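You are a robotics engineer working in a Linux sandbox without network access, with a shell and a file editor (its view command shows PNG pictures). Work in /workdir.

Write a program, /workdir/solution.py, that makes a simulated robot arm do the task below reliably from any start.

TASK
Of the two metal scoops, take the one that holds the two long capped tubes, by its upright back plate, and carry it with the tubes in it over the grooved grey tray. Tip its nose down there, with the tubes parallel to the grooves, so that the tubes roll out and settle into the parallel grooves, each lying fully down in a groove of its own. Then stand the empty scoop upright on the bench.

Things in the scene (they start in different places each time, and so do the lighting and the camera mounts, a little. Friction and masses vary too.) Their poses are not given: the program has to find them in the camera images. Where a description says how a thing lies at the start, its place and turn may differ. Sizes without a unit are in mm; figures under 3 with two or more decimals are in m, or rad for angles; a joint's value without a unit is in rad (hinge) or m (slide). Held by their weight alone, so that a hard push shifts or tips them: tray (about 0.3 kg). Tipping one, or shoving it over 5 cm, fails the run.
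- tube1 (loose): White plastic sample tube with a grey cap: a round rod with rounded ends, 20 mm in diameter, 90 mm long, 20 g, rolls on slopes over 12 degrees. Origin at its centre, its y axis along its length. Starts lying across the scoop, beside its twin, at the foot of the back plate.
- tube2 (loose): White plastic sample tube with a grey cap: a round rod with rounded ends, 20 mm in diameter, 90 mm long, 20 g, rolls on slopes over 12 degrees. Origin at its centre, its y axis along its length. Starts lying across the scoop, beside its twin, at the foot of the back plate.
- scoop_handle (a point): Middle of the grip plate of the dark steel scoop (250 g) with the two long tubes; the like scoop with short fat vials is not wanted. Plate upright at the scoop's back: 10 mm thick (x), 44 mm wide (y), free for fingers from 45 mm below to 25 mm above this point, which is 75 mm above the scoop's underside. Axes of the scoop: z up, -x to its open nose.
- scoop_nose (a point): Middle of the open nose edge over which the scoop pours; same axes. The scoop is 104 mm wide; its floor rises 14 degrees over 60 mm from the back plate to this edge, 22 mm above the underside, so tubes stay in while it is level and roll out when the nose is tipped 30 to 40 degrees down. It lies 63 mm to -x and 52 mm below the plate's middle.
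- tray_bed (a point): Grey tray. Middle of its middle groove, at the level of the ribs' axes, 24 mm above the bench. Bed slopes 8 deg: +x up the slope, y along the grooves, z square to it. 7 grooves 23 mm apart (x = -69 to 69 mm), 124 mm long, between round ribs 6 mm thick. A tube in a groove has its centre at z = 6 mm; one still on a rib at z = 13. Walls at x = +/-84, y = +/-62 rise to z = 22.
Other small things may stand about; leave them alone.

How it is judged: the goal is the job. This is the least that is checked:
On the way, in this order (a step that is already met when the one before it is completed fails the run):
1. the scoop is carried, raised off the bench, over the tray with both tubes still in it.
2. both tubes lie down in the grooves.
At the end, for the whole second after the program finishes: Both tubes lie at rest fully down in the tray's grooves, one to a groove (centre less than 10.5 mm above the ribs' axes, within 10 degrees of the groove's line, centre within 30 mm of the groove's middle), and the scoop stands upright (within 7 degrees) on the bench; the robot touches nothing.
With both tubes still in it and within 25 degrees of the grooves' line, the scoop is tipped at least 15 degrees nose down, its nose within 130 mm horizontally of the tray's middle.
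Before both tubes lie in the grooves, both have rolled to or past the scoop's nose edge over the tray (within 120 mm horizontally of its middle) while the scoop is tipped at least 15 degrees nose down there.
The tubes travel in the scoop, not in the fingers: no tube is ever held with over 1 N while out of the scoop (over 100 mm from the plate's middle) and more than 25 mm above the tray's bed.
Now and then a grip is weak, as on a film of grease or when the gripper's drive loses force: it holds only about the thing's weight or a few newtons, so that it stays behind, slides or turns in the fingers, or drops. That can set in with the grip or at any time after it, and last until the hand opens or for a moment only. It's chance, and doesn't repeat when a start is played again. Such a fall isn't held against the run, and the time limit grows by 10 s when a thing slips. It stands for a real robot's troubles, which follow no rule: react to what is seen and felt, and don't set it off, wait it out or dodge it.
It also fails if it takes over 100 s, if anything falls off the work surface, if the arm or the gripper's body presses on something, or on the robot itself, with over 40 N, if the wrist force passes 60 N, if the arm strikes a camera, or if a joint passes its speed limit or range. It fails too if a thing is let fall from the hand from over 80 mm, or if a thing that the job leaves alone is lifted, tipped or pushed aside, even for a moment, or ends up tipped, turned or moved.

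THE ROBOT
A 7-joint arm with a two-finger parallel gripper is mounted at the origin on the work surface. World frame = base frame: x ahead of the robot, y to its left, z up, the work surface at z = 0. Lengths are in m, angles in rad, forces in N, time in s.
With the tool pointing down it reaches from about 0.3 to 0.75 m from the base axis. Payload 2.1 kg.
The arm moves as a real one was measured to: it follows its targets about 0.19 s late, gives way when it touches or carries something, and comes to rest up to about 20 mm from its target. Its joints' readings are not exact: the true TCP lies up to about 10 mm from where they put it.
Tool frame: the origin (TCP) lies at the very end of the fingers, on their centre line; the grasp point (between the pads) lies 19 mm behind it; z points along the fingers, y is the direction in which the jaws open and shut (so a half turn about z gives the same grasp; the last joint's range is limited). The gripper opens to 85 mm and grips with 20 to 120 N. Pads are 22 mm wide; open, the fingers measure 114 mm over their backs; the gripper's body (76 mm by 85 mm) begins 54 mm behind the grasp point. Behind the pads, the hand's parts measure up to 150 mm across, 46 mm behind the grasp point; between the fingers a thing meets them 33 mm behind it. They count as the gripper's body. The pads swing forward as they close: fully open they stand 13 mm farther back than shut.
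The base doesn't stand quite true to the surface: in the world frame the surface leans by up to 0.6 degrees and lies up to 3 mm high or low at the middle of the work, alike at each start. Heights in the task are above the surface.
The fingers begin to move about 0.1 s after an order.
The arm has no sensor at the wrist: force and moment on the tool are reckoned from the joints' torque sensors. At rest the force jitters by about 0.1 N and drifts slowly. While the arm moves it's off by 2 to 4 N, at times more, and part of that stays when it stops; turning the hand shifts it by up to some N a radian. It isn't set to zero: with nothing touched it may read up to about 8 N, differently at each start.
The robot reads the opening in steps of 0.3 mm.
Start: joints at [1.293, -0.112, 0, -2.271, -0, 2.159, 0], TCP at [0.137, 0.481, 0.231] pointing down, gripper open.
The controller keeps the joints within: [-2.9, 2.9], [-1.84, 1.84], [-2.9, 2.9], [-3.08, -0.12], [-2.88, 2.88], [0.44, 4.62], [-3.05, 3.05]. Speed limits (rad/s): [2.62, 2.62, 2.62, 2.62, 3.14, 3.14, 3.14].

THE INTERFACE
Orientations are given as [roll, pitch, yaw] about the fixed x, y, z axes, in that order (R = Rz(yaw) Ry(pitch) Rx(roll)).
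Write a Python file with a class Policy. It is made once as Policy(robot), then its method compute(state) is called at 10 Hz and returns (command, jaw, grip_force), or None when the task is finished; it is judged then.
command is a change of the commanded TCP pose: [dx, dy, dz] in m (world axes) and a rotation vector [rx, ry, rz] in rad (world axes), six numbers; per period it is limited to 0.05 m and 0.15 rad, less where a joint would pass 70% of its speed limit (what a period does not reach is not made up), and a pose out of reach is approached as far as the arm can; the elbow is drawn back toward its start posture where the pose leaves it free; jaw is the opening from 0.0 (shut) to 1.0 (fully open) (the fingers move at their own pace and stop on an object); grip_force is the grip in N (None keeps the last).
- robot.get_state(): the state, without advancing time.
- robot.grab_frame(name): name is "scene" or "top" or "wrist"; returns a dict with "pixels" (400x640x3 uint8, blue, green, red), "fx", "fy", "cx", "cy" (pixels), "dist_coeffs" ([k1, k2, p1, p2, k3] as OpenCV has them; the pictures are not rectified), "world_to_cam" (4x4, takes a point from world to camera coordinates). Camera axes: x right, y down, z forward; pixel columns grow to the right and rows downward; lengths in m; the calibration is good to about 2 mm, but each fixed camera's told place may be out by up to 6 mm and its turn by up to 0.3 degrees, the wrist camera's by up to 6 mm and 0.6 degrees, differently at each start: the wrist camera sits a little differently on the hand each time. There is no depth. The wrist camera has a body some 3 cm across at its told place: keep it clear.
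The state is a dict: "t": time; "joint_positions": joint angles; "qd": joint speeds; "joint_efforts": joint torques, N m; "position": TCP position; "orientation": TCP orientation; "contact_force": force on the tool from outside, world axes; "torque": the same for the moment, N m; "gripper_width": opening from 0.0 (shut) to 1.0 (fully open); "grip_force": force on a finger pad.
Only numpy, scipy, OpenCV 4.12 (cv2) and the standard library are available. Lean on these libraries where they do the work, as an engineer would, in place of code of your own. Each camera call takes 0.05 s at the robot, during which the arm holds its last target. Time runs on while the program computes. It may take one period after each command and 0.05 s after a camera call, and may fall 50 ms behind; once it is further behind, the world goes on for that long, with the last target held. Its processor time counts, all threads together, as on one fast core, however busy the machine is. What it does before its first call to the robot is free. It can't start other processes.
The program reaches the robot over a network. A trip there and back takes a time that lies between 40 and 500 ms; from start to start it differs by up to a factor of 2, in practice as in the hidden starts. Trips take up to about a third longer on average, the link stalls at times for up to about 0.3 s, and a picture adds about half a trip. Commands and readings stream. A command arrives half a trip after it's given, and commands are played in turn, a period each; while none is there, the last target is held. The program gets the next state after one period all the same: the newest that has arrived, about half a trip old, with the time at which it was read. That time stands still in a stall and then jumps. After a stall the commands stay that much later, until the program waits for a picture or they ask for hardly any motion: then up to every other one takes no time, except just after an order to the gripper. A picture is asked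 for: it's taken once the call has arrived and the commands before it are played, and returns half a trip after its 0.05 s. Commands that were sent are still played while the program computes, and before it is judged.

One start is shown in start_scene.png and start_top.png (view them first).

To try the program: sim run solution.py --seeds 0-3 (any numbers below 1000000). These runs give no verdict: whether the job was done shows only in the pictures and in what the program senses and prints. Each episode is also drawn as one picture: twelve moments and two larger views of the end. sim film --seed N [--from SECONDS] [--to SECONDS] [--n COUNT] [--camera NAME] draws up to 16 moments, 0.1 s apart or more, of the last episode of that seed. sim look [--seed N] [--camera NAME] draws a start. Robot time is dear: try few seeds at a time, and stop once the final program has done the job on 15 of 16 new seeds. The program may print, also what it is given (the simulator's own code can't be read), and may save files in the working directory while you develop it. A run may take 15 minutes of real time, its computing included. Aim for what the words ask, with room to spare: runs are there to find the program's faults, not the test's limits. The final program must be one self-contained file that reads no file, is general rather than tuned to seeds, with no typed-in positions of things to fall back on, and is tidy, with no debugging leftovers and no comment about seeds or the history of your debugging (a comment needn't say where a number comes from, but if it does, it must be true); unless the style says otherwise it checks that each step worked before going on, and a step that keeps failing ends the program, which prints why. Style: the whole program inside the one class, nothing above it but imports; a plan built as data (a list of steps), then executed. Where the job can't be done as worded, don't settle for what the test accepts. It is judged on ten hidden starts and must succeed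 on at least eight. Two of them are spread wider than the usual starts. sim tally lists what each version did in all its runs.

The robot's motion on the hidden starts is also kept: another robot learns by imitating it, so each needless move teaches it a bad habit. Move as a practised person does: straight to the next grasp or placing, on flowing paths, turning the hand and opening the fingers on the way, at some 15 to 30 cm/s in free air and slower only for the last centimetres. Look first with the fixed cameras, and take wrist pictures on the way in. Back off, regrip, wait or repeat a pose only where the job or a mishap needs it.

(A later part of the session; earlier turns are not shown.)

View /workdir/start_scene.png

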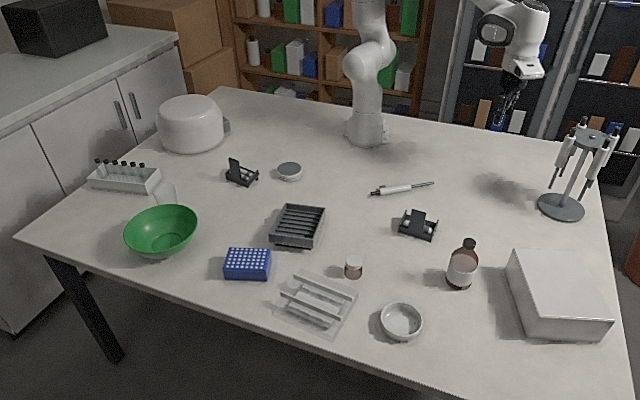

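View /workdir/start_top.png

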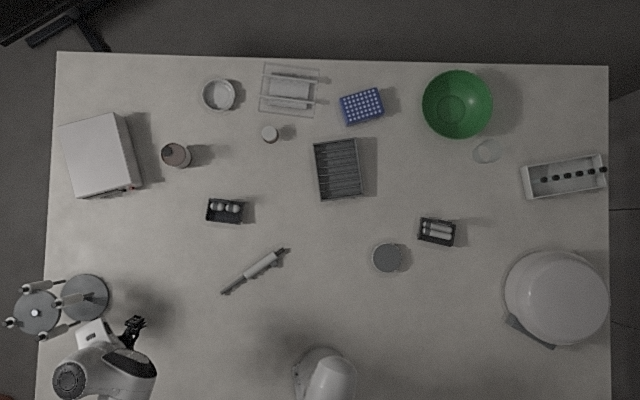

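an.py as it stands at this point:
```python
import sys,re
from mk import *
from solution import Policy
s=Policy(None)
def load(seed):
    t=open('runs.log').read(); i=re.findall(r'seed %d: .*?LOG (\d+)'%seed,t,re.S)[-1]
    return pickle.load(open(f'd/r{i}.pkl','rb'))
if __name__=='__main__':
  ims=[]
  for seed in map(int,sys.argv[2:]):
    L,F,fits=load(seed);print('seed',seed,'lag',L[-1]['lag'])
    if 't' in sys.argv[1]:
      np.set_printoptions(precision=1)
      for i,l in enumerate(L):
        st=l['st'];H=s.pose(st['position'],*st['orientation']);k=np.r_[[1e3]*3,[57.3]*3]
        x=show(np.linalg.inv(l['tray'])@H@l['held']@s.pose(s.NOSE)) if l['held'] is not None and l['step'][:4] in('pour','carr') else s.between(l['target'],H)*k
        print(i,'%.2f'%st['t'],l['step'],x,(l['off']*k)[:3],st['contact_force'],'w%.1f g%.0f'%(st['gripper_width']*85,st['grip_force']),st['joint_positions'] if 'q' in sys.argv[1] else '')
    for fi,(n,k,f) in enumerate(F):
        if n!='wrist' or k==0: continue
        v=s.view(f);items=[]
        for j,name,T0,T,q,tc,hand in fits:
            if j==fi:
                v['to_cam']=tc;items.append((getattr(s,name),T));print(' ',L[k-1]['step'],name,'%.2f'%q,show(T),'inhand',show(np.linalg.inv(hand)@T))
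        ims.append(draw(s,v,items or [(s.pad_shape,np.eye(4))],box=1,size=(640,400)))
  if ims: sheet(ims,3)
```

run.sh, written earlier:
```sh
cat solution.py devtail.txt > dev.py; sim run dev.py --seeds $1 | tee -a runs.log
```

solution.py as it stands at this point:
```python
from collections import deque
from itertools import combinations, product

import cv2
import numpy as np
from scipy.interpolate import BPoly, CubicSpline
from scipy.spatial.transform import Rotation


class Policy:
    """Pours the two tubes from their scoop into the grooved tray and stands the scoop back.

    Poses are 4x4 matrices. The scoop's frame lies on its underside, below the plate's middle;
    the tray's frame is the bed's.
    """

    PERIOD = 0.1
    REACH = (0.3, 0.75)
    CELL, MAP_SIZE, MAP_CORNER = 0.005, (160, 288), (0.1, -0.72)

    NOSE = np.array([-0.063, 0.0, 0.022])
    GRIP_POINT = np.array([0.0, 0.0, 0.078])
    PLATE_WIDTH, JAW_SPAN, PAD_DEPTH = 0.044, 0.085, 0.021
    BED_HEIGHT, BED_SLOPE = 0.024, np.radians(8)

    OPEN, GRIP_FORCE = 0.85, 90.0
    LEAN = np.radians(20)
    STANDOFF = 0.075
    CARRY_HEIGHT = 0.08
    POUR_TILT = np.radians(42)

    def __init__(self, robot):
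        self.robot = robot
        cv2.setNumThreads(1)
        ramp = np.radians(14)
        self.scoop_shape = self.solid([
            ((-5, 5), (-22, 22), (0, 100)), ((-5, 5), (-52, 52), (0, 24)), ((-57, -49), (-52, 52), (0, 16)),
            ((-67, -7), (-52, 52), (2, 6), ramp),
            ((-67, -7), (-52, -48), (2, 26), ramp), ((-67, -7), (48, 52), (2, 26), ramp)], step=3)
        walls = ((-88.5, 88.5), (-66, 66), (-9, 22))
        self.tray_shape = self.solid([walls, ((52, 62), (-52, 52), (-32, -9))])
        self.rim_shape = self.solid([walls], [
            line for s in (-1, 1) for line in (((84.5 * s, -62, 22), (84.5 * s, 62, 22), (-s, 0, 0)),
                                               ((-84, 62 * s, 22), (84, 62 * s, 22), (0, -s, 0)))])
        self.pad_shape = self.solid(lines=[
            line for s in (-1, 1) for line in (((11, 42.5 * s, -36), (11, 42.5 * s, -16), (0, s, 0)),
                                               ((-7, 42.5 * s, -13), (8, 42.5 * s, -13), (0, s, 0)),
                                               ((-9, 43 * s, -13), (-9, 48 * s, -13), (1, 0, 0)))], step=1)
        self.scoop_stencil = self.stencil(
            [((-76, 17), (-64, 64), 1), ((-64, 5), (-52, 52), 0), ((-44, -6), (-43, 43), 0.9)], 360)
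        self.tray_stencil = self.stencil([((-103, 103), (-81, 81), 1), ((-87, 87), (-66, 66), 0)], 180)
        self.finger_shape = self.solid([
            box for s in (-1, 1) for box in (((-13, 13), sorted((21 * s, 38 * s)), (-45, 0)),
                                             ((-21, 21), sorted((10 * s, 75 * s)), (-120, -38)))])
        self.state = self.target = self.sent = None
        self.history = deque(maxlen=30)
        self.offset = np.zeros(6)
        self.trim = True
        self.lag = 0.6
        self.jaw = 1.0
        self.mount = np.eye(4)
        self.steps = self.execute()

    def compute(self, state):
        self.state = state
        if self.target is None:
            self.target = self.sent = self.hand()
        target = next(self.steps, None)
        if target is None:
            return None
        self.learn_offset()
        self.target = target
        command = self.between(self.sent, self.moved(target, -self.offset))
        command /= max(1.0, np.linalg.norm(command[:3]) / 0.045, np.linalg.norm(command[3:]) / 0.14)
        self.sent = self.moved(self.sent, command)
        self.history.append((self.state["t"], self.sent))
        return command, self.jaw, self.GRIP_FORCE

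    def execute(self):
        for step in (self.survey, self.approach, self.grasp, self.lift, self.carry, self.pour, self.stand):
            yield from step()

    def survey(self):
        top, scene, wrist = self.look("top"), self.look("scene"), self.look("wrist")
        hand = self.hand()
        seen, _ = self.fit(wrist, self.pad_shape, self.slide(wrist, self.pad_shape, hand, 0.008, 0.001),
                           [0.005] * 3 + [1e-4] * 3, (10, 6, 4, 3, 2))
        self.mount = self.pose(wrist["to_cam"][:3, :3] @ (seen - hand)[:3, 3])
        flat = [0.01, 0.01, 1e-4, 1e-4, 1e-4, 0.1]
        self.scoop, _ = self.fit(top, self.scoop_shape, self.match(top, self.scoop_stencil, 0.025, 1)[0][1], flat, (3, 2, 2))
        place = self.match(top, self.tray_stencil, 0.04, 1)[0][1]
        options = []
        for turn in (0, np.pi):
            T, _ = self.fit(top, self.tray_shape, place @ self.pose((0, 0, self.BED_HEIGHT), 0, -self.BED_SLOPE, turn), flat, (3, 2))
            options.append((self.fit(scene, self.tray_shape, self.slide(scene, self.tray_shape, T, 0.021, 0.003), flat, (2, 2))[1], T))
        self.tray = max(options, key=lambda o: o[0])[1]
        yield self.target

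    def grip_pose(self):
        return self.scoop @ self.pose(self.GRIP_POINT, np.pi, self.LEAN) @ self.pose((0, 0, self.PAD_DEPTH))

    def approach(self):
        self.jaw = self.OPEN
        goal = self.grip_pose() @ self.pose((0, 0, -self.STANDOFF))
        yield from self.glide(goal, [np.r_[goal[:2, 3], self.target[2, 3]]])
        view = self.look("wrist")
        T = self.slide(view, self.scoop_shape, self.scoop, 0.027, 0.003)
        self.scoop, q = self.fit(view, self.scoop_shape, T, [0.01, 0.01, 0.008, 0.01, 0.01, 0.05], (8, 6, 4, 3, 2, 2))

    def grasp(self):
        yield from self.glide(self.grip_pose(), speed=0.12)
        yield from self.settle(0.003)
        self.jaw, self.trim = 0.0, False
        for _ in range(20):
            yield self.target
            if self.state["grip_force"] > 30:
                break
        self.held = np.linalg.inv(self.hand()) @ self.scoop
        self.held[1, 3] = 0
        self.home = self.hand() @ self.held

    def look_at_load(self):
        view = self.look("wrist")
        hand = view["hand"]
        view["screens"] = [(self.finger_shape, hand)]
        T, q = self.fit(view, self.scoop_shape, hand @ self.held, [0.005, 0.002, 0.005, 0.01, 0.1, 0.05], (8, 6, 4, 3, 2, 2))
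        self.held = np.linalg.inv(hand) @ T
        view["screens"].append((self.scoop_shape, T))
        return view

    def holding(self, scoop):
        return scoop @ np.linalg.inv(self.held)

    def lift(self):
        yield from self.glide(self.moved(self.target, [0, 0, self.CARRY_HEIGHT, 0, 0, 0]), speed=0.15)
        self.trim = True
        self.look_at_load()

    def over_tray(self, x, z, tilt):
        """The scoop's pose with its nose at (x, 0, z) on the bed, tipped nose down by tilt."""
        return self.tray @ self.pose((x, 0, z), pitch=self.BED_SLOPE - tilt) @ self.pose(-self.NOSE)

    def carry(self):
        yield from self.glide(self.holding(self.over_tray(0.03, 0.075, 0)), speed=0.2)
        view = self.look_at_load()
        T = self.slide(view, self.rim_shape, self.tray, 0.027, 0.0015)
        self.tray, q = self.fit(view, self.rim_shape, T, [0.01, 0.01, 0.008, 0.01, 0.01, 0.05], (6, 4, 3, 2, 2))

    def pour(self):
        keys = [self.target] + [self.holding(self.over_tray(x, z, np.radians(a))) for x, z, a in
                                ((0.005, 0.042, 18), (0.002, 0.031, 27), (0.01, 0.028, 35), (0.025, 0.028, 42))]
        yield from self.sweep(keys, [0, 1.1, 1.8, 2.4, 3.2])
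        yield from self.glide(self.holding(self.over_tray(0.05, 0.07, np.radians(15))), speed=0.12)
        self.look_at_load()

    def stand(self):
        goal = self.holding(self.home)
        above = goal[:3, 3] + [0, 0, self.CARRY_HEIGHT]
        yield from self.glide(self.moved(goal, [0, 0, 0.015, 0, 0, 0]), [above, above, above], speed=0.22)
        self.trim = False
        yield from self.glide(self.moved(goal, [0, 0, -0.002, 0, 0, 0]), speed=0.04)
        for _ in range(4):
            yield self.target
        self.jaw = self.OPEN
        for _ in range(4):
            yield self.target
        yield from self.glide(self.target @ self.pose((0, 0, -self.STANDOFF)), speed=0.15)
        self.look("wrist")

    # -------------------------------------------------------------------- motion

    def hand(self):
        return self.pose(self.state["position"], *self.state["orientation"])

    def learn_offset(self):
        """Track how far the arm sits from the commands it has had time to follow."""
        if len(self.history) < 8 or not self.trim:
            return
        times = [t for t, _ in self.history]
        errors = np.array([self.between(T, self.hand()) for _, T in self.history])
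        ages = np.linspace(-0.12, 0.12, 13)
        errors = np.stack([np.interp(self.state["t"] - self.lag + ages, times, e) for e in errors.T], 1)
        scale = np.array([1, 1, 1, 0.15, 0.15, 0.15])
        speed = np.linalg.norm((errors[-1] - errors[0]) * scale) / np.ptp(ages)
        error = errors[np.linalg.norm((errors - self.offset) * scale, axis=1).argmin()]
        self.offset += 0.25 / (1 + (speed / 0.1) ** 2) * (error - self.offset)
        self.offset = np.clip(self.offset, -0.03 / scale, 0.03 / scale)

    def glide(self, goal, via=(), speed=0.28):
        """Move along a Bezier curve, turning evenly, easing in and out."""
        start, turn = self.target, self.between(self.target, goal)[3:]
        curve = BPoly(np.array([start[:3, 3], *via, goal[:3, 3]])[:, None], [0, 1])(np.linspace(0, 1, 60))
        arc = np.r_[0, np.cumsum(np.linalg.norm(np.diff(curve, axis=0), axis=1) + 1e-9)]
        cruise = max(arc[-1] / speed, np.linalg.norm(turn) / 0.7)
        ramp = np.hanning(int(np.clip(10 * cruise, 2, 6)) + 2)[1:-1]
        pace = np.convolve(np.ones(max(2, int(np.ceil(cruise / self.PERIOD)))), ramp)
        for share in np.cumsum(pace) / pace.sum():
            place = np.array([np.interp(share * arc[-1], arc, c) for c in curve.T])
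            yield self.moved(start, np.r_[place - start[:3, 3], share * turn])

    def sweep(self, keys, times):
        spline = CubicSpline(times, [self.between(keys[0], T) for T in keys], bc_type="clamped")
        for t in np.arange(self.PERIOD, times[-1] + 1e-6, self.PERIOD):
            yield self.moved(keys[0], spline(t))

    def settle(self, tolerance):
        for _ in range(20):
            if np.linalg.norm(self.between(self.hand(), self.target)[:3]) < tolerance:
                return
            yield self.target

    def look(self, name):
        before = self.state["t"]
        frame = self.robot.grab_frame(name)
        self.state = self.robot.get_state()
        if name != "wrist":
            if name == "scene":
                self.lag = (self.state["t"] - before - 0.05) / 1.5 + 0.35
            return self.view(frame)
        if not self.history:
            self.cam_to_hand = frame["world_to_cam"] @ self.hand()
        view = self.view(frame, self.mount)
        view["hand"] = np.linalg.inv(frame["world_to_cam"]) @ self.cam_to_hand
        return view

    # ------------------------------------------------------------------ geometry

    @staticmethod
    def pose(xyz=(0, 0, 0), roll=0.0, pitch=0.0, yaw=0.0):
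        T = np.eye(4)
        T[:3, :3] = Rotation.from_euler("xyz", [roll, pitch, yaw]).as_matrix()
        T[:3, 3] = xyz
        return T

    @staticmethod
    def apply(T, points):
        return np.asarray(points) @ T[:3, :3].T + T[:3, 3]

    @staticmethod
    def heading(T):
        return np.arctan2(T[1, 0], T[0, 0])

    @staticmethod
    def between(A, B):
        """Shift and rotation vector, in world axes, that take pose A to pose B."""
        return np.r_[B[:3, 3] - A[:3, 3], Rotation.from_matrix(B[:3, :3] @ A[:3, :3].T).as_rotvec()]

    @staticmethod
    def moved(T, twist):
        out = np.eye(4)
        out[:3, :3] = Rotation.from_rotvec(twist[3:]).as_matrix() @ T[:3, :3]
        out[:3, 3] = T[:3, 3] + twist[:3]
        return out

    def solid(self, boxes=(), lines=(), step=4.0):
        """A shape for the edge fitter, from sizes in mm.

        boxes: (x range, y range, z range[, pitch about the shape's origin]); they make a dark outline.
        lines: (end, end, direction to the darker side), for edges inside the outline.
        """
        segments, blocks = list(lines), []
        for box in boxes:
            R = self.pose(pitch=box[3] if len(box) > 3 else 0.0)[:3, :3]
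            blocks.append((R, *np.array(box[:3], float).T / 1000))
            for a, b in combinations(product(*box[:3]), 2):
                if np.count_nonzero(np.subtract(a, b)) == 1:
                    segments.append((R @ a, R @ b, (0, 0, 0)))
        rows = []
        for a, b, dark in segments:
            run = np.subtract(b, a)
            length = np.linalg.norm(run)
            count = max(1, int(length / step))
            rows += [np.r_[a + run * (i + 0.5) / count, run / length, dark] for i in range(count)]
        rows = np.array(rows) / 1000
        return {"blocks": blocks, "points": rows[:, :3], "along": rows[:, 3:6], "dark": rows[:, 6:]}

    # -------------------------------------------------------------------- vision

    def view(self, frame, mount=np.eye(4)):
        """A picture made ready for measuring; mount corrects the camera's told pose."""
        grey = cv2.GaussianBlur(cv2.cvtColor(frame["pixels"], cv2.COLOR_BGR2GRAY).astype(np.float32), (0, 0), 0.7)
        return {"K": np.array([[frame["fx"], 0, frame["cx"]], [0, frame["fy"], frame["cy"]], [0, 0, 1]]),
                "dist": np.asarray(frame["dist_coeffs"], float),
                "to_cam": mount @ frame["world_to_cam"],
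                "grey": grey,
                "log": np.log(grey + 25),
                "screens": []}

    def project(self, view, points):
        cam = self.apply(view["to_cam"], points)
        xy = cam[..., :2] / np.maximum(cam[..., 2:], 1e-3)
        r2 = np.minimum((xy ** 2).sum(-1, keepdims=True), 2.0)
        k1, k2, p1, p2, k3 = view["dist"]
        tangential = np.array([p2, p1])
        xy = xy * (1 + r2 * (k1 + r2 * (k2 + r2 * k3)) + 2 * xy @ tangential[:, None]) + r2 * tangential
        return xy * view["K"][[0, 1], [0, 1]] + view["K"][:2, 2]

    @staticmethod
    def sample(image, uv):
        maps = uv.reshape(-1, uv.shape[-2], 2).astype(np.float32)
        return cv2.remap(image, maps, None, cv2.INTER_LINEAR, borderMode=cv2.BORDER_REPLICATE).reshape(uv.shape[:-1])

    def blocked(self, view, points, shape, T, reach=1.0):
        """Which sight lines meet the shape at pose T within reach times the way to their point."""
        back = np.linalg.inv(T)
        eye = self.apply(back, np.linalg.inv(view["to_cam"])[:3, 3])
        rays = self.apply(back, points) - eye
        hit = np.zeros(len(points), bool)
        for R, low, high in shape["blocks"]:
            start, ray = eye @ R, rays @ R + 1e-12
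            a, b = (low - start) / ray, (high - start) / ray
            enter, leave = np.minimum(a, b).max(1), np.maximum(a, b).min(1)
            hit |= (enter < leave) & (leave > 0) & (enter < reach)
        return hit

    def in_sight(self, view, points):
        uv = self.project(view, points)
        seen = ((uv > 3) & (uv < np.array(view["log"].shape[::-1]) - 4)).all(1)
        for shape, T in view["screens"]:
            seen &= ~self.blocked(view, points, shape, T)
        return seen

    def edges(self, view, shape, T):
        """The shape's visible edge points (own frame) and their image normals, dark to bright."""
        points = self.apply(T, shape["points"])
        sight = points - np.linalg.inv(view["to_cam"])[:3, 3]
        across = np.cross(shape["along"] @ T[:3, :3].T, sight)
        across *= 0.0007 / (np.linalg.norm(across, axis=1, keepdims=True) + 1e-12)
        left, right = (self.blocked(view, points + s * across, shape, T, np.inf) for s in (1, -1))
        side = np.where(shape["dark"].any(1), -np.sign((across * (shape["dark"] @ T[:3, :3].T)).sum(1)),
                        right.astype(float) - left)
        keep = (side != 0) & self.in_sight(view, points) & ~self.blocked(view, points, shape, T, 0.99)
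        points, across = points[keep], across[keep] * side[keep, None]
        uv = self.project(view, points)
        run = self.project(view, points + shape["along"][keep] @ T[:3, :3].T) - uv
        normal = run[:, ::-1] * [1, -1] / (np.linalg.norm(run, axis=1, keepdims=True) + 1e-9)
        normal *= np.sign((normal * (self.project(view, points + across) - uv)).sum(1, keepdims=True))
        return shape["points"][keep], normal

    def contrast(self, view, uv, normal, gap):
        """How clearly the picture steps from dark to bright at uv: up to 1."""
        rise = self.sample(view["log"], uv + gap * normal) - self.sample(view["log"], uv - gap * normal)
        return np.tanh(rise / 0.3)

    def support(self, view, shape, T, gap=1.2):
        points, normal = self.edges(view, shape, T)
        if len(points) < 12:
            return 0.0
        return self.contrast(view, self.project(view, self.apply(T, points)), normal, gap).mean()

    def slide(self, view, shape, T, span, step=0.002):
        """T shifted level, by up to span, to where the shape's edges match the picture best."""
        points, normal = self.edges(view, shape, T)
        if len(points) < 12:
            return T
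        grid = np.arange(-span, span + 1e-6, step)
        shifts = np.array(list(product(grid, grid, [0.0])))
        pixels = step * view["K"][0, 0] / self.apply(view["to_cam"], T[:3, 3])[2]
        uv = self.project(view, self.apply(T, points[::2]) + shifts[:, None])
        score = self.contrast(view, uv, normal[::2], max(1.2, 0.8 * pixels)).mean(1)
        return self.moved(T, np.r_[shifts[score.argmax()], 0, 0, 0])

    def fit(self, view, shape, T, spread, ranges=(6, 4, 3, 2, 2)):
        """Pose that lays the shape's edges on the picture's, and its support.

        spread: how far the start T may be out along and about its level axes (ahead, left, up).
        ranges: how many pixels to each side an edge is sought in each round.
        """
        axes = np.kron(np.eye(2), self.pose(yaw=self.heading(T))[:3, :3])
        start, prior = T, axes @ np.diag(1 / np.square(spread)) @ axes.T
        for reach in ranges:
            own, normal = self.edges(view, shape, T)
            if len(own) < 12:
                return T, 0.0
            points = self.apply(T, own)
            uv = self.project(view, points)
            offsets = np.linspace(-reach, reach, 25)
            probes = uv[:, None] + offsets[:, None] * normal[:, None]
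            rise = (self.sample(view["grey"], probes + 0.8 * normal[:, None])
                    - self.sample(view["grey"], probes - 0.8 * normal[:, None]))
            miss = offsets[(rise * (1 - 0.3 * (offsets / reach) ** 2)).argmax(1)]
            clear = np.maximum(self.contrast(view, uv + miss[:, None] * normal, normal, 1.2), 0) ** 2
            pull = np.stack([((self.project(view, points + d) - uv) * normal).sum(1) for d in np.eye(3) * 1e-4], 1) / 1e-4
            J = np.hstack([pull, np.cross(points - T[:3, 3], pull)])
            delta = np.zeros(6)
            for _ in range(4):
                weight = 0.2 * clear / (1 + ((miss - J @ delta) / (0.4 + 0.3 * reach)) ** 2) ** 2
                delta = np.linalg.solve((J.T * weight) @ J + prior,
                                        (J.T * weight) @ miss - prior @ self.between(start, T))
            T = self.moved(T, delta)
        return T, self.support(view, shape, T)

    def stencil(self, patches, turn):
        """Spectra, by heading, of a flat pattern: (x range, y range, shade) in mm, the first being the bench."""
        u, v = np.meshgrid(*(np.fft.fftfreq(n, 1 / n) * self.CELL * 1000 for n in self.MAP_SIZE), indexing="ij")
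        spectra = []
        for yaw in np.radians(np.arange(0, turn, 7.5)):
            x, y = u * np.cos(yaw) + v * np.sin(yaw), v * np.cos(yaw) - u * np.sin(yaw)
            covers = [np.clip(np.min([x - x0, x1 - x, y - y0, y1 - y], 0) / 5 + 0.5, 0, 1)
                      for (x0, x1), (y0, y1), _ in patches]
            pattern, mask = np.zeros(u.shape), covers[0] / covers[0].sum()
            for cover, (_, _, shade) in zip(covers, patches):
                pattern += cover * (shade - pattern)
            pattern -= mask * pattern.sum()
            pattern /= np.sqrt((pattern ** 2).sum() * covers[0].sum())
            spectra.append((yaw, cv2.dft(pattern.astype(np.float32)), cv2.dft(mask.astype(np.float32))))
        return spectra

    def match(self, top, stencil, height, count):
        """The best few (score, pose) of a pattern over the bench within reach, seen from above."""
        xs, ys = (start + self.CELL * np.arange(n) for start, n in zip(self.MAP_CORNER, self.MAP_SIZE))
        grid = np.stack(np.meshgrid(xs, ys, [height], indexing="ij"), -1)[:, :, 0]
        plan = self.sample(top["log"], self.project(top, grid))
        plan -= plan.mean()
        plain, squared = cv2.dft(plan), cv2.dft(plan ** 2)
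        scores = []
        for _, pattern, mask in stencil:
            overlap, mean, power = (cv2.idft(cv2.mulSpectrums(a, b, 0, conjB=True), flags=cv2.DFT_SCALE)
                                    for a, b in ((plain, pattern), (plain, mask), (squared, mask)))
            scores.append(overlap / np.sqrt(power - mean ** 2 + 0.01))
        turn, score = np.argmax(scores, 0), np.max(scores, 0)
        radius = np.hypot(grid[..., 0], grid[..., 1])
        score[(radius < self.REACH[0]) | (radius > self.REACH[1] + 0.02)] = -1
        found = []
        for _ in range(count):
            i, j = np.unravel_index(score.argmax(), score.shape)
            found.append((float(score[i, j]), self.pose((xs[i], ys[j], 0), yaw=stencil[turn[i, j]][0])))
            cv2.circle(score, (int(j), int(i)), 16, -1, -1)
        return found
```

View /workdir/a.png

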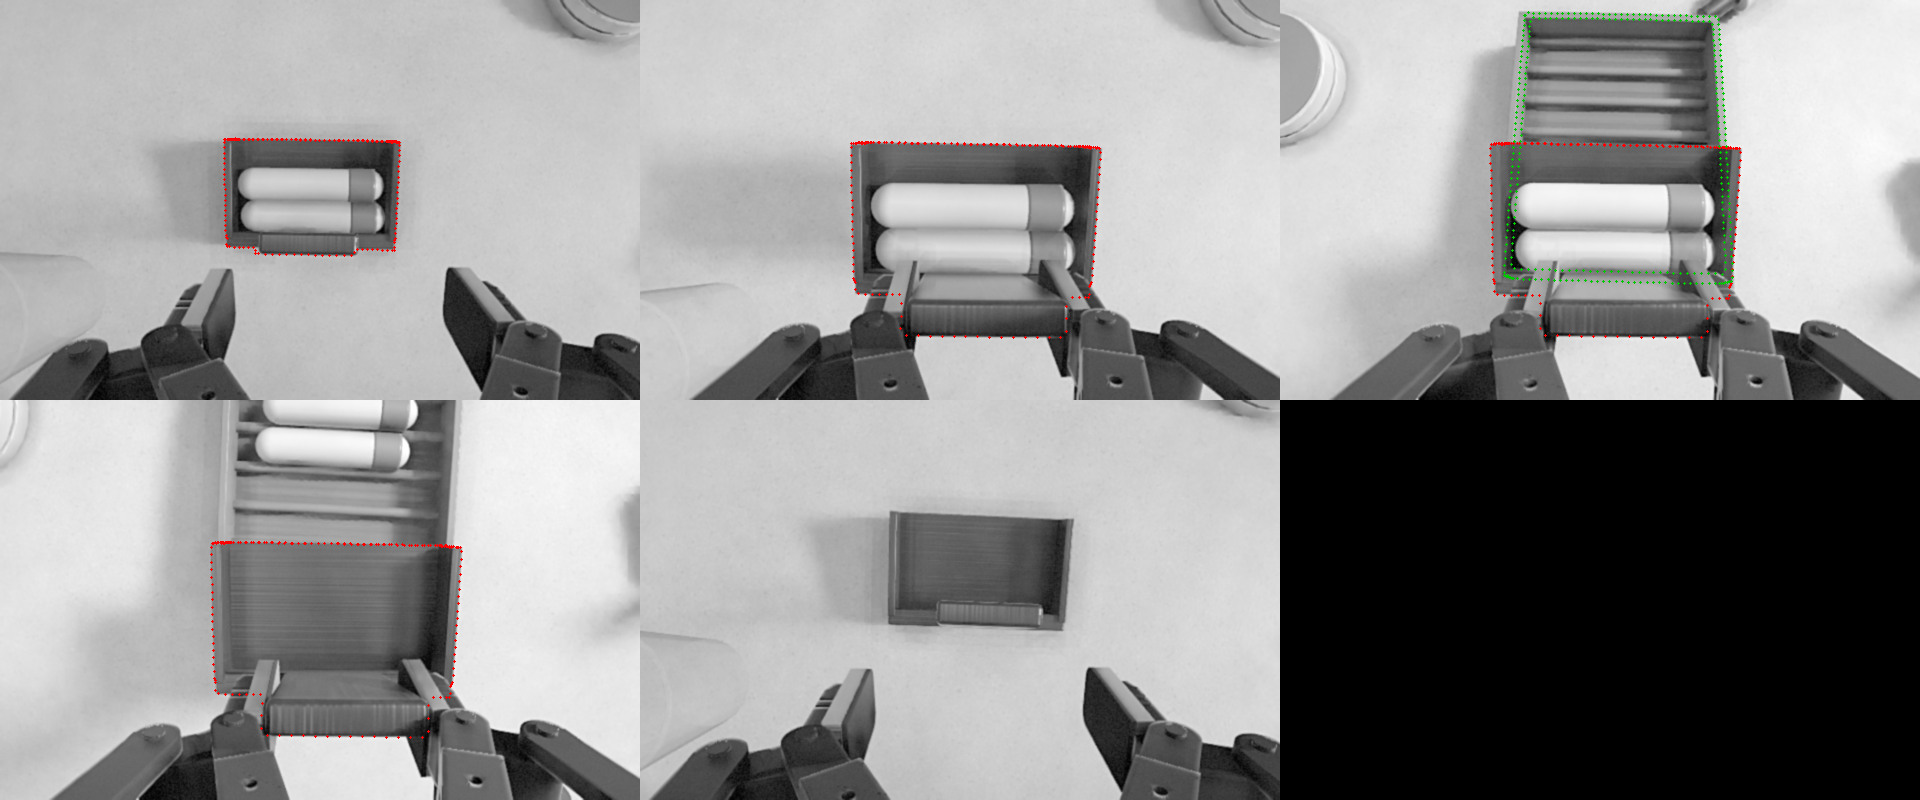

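```bash
cd /workdir; sim film --seed 0 --from 16.9 --to 18.4 --n 16 --camera wrist; sed -i 's/((0.005, 0.042, 18), (0.002, 0.031, 27), (0.01, 0.028, 35), (0.025, 0.028, 42))/((0.012, 0.046, 18), (0.01, 0.035, 27), (0.015, 0.032, 35), (0.025, 0.032, 42))/; s/\[0.01, 0.01, 0.008, 0.01, 0.01, 0.05\], (6, 4, 3, 2, 2)/[0.01, 0.01, 0.001, 0.003, 0.003, 0.05], (4, 3, 2, 2)/; s/settle(0.003)/settle(0.005)/; s/over_tray(0.05, 0.07, np.radians(15))/over_tray(0.025, 0.085, np.radians(10))/' solution.py; sed -i 's/^        self.home = self.hand() @ self.held/&\n        self.tray[2, 3] = self.scoop[2, 3] + self.BED_HEIGHT/' solution.py; cp pics/film_*_0*.png /tmp/ ; ls pics; sh run.sh 1-4;  python3 an.py n 1 2 3 4
```

View /workdir/a.png

```text
picture: /workdir/pics/part_0_0.png
film_10_0.png
film_9_0.png
look_1.png
part_0_0.png
seed 1: ran (24.97 s, 0.2 s of it while the program computed)
  peaks (forces smoothed over 0.04 s; joint_speed as a share of its limit): {'wrist_N': 7.81, 'joint_speed': 0.37}
  printed:
    LOG 15240
seed 2: ran (24.49 s, 0.2 s of it while the program computed)
  peaks (forces smoothed over 0.04 s; joint_speed as a share of its limit): {'wrist_N': 6.95, 'joint_speed': 0.35}
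  printed:
    LOG 68866
seed 3: ran (23.6 s, 0.22 s of it while the program computed)
  peaks (forces smoothed over 0.04 s; joint_speed as a share of its limit): {'wrist_N': 5.26, 'joint_speed': 0.42}
  printed:
    LOG 97296
seed 4: ran (25.12 s, 0.19 s of it while the program computed)
  peaks (forces smoothed over 0.04 s; joint_speed as a share of its limit): {'wrist_N': 5.86, 'joint_speed': 0.36}
  printed:
    LOG 80146
seed 1 drawn, picture: /workdir/pics/film_14_1.png
seed 2 drawn, picture: /workdir/pics/film_14_2.png
seed 3 drawn, picture: /workdir/pics/film_14_3.png
seed 4 drawn, picture: /workdir/pics/film_14_4.png
4 run
seed 1 lag 0.5944666666666666
  approach/glide scoop_shape 0.79 [ 428.49 -323.58    1.92   -0.19   -0.41   -0.02] inhand [  48.22   24.07  130.3  -179.39   20.51    0.83]
  lift/glide scoop_shape 0.96 [ 432.1  -324.12   68.     -0.42   -2.55   -1.21] inhand [  21.94    0.63   50.76 -179.92   20.66    1.74]
  carry/glide scoop_shape 0.47 [654.2   31.49  83.72  -0.73   0.53  15.45] inhand [  21.98    0.61   51.2  -179.89   20.56    1.84]
  carry/glide rim_shape 0.66 [598.72   0.08  26.73  -0.01  -7.98  15.57] inhand [ -15.58   14.07  126.82 -179.17   29.07    1.84]
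  pour/glide scoop_shape 0.63 [669.08  26.26 111.4    1.13 -14.76  16.65] inhand [  21.86    0.23   50.24 -179.93   21.52    1.51]
seed 2 lag 0.6055333333333333
  approach/glide scoop_shape 0.97 [ 499.05 -316.33    1.68   -0.07   -0.4   -17.18] inhand [  32.43    5.15  130.32 -178.15   19.54    3.57]
  lift/glide scoop_shape 0.99 [ 503.55 -315.8    68.94   -0.02   -2.51  -17.  ] inhand [ 23.63   0.11  52.23 179.72  21.29  -0.16]
  carry/glide scoop_shape 0.90 [568.84  48.05  86.99  -0.7   -0.68 -13.83] inhand [ 23.62   0.11  52.17 179.7   21.3   -0.25]
  carry/glide rim_shape 0.64 [499.15  68.21  25.76  -0.    -7.99 -13.97] inhand [ -22.69   -3.03  134.98 -179.52   28.61   -0.03]
  pour/glide scoop_shape 0.94 [574.19  47.88 109.15  -0.67 -13.78 -14.75] inhand [ 23.46  -0.15  52.28 179.74  21.23   0.03]
seed 3 lag 0.6277999999999999
  approach/glide scoop_shape 0.85 [ 583.48 -261.85    2.7     0.01   -0.62  -16.61] inhand [  38.11   -1.37  126.11 -178.26   19.91    3.58]
  lift/glide scoop_shape 0.98 [ 585.78 -261.54   71.      0.24   -2.55  -17.24] inhand [  23.18    0.74   52.99 -179.8    21.11    0.67]
  carry/glide scoop_shape 0.80 [584.   -14.97  85.54   0.77   1.28   1.73] inhand [  23.17    0.98   52.58 -179.76   21.23    0.76]
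  carry/glide rim_shape 0.50 [514.2  -22.34  26.69  -0.01  -8.     3.11] inhand [-19.05   6.24 133.7  178.8   30.49  -0.92]
  pour/glide scoop_shape 0.85 [588.52 -12.84 110.8    1.18 -13.74   4.16] inhand [  23.02    0.55   53.31 -179.78   20.94    0.74]
seed 4 lag 0.6721999999999999
  approach/glide scoop_shape 0.84 [ 536.26 -253.18    2.29   -0.02   -0.61  -23.49] inhand [  42.6    -3.53  125.62 -178.69   19.47    2.28]
  lift/glide scoop_shape 0.80 [ 540.28 -252.74   70.43    0.28   -2.62  -23.63] inhand [ 23.37   0.42  52.37 179.89  21.19   0.  ]
  carry/glide scoop_shape 0.56 [585.38  60.34  87.72  -1.    -0.52 -14.01] inhand [ 23.32   0.51  52.22 179.9   21.18   0.02]
  carry/glide rim_shape 0.62 [526.99  81.65  25.75  -0.    -8.02 -13.74] inhand [ -12.68   -7.02  131.91 -179.15   28.7    -0.15]
  pour/glide scoop_shape 0.59 [599.18  57.79 110.03  -0.77 -14.35 -14.56] inhand [ 23.2    0.22  52.37 179.9   21.12  -0.01]
```

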